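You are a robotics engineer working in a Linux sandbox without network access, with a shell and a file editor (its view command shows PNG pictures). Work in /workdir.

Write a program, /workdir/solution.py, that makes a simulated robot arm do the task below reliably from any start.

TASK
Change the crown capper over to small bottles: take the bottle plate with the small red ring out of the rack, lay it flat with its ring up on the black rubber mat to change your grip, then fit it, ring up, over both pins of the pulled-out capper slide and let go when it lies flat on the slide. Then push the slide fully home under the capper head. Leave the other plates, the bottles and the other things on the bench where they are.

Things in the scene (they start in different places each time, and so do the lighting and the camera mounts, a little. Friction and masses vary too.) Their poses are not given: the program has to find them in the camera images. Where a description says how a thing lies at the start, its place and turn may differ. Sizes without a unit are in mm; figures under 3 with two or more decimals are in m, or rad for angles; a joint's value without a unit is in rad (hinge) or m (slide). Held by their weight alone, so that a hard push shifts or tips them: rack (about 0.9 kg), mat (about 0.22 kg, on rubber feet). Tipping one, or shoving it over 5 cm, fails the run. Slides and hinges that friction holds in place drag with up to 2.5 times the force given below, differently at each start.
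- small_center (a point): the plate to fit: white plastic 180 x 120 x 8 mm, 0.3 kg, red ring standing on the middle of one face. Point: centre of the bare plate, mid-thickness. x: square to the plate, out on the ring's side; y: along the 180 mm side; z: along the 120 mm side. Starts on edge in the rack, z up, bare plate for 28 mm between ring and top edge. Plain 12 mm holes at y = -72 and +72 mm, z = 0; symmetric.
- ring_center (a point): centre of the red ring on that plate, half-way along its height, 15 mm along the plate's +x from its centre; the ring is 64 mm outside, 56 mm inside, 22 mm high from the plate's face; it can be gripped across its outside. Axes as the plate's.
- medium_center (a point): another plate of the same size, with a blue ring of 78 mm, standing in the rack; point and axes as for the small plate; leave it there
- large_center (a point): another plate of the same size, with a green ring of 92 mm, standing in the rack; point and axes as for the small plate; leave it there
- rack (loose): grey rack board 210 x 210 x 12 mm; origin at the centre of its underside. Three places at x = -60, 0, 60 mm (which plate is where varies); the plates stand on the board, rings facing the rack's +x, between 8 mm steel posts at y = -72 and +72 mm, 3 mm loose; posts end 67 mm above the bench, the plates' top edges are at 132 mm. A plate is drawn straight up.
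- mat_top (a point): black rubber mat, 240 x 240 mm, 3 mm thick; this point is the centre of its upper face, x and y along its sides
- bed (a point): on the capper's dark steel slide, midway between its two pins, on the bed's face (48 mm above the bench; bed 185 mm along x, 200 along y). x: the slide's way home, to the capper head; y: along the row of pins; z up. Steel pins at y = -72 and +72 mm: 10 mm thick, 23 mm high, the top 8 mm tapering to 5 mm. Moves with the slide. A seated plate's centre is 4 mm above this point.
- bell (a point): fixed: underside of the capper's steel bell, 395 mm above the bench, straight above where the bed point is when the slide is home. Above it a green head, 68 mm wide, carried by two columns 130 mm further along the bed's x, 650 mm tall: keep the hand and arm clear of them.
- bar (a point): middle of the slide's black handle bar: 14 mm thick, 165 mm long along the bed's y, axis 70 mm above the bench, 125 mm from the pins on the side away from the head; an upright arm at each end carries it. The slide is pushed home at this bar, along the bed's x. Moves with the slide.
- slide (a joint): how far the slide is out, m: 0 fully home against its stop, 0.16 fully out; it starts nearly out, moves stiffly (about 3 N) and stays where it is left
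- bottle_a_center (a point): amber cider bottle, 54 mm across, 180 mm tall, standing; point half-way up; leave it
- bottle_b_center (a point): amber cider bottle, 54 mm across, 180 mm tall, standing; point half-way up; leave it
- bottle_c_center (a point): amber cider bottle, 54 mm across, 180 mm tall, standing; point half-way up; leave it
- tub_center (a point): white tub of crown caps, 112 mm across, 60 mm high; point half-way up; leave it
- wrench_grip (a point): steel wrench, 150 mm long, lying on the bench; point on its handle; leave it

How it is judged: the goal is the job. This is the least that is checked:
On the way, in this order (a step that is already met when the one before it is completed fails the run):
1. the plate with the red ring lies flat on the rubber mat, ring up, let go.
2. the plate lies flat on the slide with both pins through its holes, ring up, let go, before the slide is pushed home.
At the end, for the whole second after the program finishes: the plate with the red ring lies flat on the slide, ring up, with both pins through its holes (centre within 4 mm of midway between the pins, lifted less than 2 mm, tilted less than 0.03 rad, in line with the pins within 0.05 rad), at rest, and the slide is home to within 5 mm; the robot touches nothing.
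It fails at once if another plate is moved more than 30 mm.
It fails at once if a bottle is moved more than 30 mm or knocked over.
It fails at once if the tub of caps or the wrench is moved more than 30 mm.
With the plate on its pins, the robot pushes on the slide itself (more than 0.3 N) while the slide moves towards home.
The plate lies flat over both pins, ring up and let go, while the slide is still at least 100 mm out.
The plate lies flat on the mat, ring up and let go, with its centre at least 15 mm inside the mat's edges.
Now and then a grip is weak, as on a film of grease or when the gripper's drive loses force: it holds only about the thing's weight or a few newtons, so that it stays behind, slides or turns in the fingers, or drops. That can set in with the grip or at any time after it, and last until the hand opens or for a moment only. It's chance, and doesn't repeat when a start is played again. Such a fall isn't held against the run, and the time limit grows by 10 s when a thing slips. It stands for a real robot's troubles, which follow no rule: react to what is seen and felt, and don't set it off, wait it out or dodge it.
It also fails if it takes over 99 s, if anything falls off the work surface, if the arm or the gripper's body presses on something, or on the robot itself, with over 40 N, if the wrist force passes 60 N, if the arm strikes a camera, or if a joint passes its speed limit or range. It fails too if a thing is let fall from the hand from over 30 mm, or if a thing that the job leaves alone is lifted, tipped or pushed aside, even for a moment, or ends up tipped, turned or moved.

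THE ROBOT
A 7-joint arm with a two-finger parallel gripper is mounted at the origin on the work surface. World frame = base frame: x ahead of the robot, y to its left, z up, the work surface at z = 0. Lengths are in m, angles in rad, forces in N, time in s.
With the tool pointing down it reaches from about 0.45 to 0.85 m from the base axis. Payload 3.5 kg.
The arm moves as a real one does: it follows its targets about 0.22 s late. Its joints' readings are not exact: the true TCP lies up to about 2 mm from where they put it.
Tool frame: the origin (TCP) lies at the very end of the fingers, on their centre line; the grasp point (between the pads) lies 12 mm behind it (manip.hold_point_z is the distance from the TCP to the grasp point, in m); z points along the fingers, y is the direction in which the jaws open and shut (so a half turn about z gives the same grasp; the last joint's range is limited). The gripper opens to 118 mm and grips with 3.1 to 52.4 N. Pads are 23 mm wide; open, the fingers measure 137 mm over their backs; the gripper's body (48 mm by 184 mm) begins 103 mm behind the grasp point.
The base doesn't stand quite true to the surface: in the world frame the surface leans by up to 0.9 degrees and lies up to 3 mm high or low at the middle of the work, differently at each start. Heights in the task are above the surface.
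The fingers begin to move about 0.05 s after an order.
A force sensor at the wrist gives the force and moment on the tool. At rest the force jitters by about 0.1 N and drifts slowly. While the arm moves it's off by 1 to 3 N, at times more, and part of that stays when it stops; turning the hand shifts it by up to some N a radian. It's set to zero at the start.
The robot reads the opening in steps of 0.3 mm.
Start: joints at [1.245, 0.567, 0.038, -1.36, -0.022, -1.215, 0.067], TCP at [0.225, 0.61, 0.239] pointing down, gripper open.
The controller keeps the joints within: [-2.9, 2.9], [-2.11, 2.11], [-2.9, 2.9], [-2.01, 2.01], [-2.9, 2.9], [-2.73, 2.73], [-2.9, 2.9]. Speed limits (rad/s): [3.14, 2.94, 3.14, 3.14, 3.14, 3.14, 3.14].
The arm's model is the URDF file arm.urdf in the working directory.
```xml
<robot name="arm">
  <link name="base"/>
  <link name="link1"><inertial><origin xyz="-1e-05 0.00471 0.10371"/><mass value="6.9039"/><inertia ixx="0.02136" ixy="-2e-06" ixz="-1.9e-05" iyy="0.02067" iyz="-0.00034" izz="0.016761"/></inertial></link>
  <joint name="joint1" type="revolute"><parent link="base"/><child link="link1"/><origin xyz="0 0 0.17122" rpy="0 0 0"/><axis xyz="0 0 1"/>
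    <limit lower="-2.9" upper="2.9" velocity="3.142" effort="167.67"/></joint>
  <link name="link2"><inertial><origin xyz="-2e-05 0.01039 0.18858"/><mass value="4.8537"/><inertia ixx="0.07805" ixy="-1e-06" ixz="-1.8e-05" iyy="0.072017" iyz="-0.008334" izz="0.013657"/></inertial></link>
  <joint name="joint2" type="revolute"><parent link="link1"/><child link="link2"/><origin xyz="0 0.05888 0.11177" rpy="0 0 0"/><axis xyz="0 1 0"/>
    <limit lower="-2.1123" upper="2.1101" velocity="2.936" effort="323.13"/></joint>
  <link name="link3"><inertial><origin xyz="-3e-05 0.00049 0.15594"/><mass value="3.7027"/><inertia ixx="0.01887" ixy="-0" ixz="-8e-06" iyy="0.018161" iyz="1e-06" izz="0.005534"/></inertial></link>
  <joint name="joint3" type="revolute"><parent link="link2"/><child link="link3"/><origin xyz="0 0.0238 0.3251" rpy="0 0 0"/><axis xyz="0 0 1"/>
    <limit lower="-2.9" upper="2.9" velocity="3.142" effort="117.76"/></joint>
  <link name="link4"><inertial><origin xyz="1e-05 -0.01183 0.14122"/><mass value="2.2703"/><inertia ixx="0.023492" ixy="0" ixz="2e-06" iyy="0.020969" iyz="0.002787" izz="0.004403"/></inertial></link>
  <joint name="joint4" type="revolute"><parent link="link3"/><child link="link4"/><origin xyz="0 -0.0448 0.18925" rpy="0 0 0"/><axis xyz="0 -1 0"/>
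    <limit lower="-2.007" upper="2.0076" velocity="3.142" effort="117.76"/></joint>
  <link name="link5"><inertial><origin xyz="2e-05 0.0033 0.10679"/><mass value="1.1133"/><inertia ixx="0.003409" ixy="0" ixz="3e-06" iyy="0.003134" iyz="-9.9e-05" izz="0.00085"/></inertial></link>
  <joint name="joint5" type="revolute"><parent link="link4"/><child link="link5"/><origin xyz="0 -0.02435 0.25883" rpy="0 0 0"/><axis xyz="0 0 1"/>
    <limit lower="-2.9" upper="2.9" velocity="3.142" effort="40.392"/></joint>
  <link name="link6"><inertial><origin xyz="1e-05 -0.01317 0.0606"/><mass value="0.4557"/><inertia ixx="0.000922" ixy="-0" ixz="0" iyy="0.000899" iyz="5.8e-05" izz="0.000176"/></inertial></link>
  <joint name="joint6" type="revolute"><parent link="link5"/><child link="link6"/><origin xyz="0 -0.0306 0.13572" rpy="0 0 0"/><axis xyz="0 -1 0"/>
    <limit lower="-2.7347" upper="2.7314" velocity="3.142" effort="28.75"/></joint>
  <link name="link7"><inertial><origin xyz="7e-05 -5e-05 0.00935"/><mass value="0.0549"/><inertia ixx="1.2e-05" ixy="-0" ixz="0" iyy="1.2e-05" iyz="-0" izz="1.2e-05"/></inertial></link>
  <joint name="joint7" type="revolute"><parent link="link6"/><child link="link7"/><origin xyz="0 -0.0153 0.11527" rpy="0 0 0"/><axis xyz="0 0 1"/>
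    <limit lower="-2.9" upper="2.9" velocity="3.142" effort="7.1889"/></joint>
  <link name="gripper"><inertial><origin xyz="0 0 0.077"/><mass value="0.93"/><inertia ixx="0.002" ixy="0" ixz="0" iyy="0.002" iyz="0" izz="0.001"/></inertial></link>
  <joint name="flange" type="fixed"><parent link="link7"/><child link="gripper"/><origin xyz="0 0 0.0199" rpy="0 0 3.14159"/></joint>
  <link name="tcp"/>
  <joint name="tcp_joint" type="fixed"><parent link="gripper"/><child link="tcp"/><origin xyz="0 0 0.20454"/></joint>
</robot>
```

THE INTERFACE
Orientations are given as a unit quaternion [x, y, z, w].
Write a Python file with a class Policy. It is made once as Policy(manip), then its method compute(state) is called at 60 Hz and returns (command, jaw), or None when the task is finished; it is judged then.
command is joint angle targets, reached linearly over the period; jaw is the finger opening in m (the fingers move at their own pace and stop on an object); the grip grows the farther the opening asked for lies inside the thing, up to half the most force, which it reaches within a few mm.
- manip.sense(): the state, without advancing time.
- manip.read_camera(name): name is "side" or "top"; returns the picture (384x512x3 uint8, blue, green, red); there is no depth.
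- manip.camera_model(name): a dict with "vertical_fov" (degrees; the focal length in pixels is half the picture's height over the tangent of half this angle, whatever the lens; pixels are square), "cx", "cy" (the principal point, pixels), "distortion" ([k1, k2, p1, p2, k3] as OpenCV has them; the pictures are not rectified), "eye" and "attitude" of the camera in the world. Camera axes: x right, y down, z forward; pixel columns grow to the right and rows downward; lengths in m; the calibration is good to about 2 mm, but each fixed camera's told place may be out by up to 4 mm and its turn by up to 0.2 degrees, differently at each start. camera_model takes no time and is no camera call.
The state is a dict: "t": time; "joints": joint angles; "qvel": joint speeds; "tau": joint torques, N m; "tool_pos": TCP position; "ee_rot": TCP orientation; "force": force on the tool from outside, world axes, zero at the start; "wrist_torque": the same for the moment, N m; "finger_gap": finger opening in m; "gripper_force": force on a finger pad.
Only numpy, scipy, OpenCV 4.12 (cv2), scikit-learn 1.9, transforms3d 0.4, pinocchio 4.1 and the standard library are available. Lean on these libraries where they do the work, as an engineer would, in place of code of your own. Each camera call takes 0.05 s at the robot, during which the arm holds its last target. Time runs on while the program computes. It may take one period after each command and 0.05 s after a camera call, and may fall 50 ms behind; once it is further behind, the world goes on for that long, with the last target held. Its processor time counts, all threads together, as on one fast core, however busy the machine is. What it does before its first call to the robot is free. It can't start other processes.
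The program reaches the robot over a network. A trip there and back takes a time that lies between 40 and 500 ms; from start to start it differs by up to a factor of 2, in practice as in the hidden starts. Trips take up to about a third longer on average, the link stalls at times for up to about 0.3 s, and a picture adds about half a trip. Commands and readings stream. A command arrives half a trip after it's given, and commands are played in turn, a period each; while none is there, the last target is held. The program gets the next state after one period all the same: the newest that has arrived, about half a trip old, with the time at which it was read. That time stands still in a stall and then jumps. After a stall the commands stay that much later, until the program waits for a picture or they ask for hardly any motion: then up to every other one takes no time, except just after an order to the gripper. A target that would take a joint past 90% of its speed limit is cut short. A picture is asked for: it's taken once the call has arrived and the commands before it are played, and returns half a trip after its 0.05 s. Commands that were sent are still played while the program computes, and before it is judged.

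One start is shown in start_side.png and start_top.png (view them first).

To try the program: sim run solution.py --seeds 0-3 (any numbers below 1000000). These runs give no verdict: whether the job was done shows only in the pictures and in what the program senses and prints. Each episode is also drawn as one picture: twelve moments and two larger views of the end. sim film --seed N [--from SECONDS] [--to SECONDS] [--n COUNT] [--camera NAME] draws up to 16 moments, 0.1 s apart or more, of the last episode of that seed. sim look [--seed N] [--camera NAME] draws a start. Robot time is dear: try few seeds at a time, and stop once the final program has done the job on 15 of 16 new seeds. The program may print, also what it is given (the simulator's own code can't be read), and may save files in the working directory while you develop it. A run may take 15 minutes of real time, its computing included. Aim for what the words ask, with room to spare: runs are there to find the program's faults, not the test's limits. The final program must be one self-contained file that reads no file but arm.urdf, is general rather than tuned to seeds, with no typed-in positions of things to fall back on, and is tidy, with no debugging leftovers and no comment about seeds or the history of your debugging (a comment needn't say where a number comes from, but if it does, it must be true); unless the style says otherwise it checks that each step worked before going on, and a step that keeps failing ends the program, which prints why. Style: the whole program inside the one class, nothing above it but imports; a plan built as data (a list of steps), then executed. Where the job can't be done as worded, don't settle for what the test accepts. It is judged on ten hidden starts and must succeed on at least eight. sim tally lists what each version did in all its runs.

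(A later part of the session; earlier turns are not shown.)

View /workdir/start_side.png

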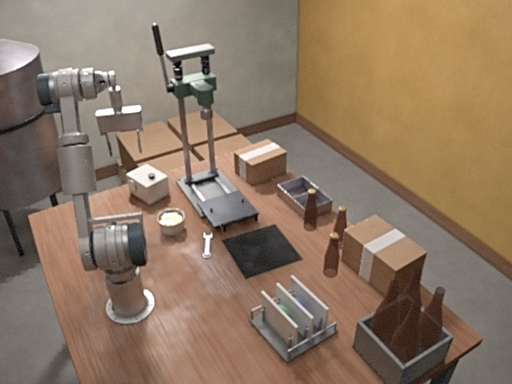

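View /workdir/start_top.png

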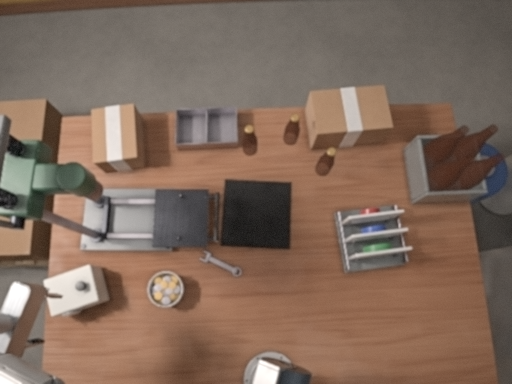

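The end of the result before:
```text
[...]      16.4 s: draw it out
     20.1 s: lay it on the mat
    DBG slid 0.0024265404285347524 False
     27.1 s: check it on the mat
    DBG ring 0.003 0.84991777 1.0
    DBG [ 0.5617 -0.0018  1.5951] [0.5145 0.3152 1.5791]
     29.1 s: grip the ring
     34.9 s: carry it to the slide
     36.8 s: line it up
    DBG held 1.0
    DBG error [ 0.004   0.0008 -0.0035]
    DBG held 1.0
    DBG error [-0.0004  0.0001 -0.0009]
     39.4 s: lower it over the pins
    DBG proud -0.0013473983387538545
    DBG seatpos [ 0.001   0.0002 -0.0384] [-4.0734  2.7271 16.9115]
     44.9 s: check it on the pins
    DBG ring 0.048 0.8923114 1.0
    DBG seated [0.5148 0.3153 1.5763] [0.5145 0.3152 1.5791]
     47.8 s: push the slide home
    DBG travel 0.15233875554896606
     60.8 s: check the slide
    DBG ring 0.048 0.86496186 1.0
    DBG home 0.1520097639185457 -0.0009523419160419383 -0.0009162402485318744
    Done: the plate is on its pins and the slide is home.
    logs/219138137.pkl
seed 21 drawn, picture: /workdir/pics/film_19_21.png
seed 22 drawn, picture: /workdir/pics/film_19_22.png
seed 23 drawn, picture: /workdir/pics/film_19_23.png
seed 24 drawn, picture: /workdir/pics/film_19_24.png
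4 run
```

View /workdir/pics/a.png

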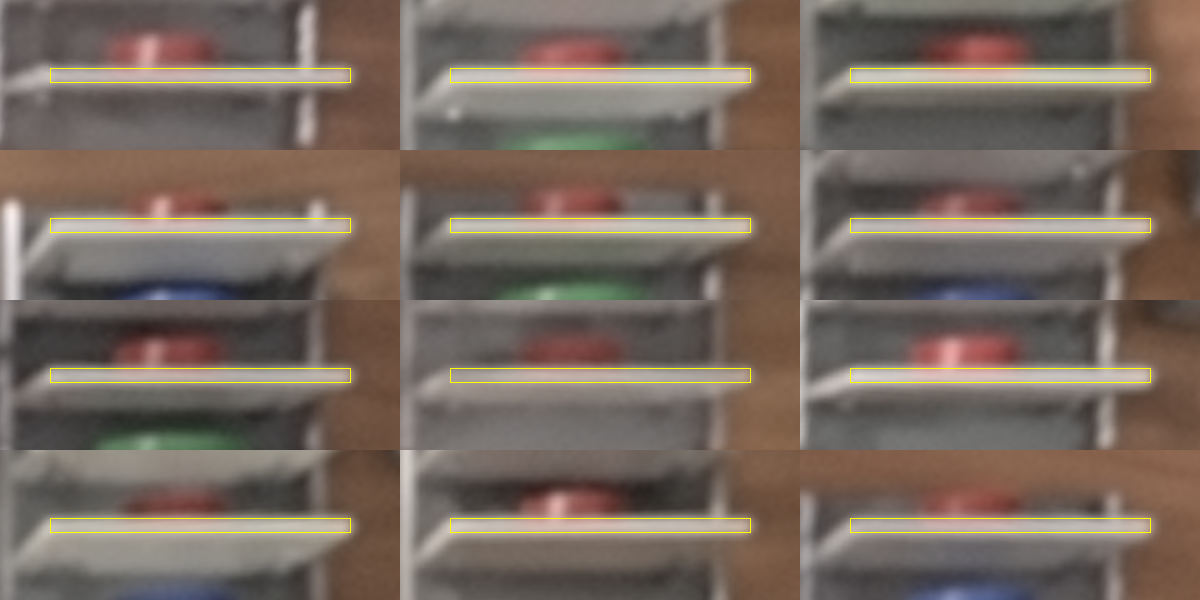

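```bash
cd /workdir; python3 pl.py 14 46 logs/219149010.pkl; cp pics/i.png pics/i21.png;  python3 pl.py 14 46 logs/219182211.pkl; sim film --seed 22 --from 19.5 --to 27 --n 12 --camera side;  sim film --seed 22 --from 19.5 --to 27 --n 12 --camera top
```

View /workdir/pics/i21.png

View /workdir/pics/i.png

View /workdir/pics/p.png

```text
picture: /workdir/pics/part_3_22.png
picture: /workdir/pics/part_4_22.png
```

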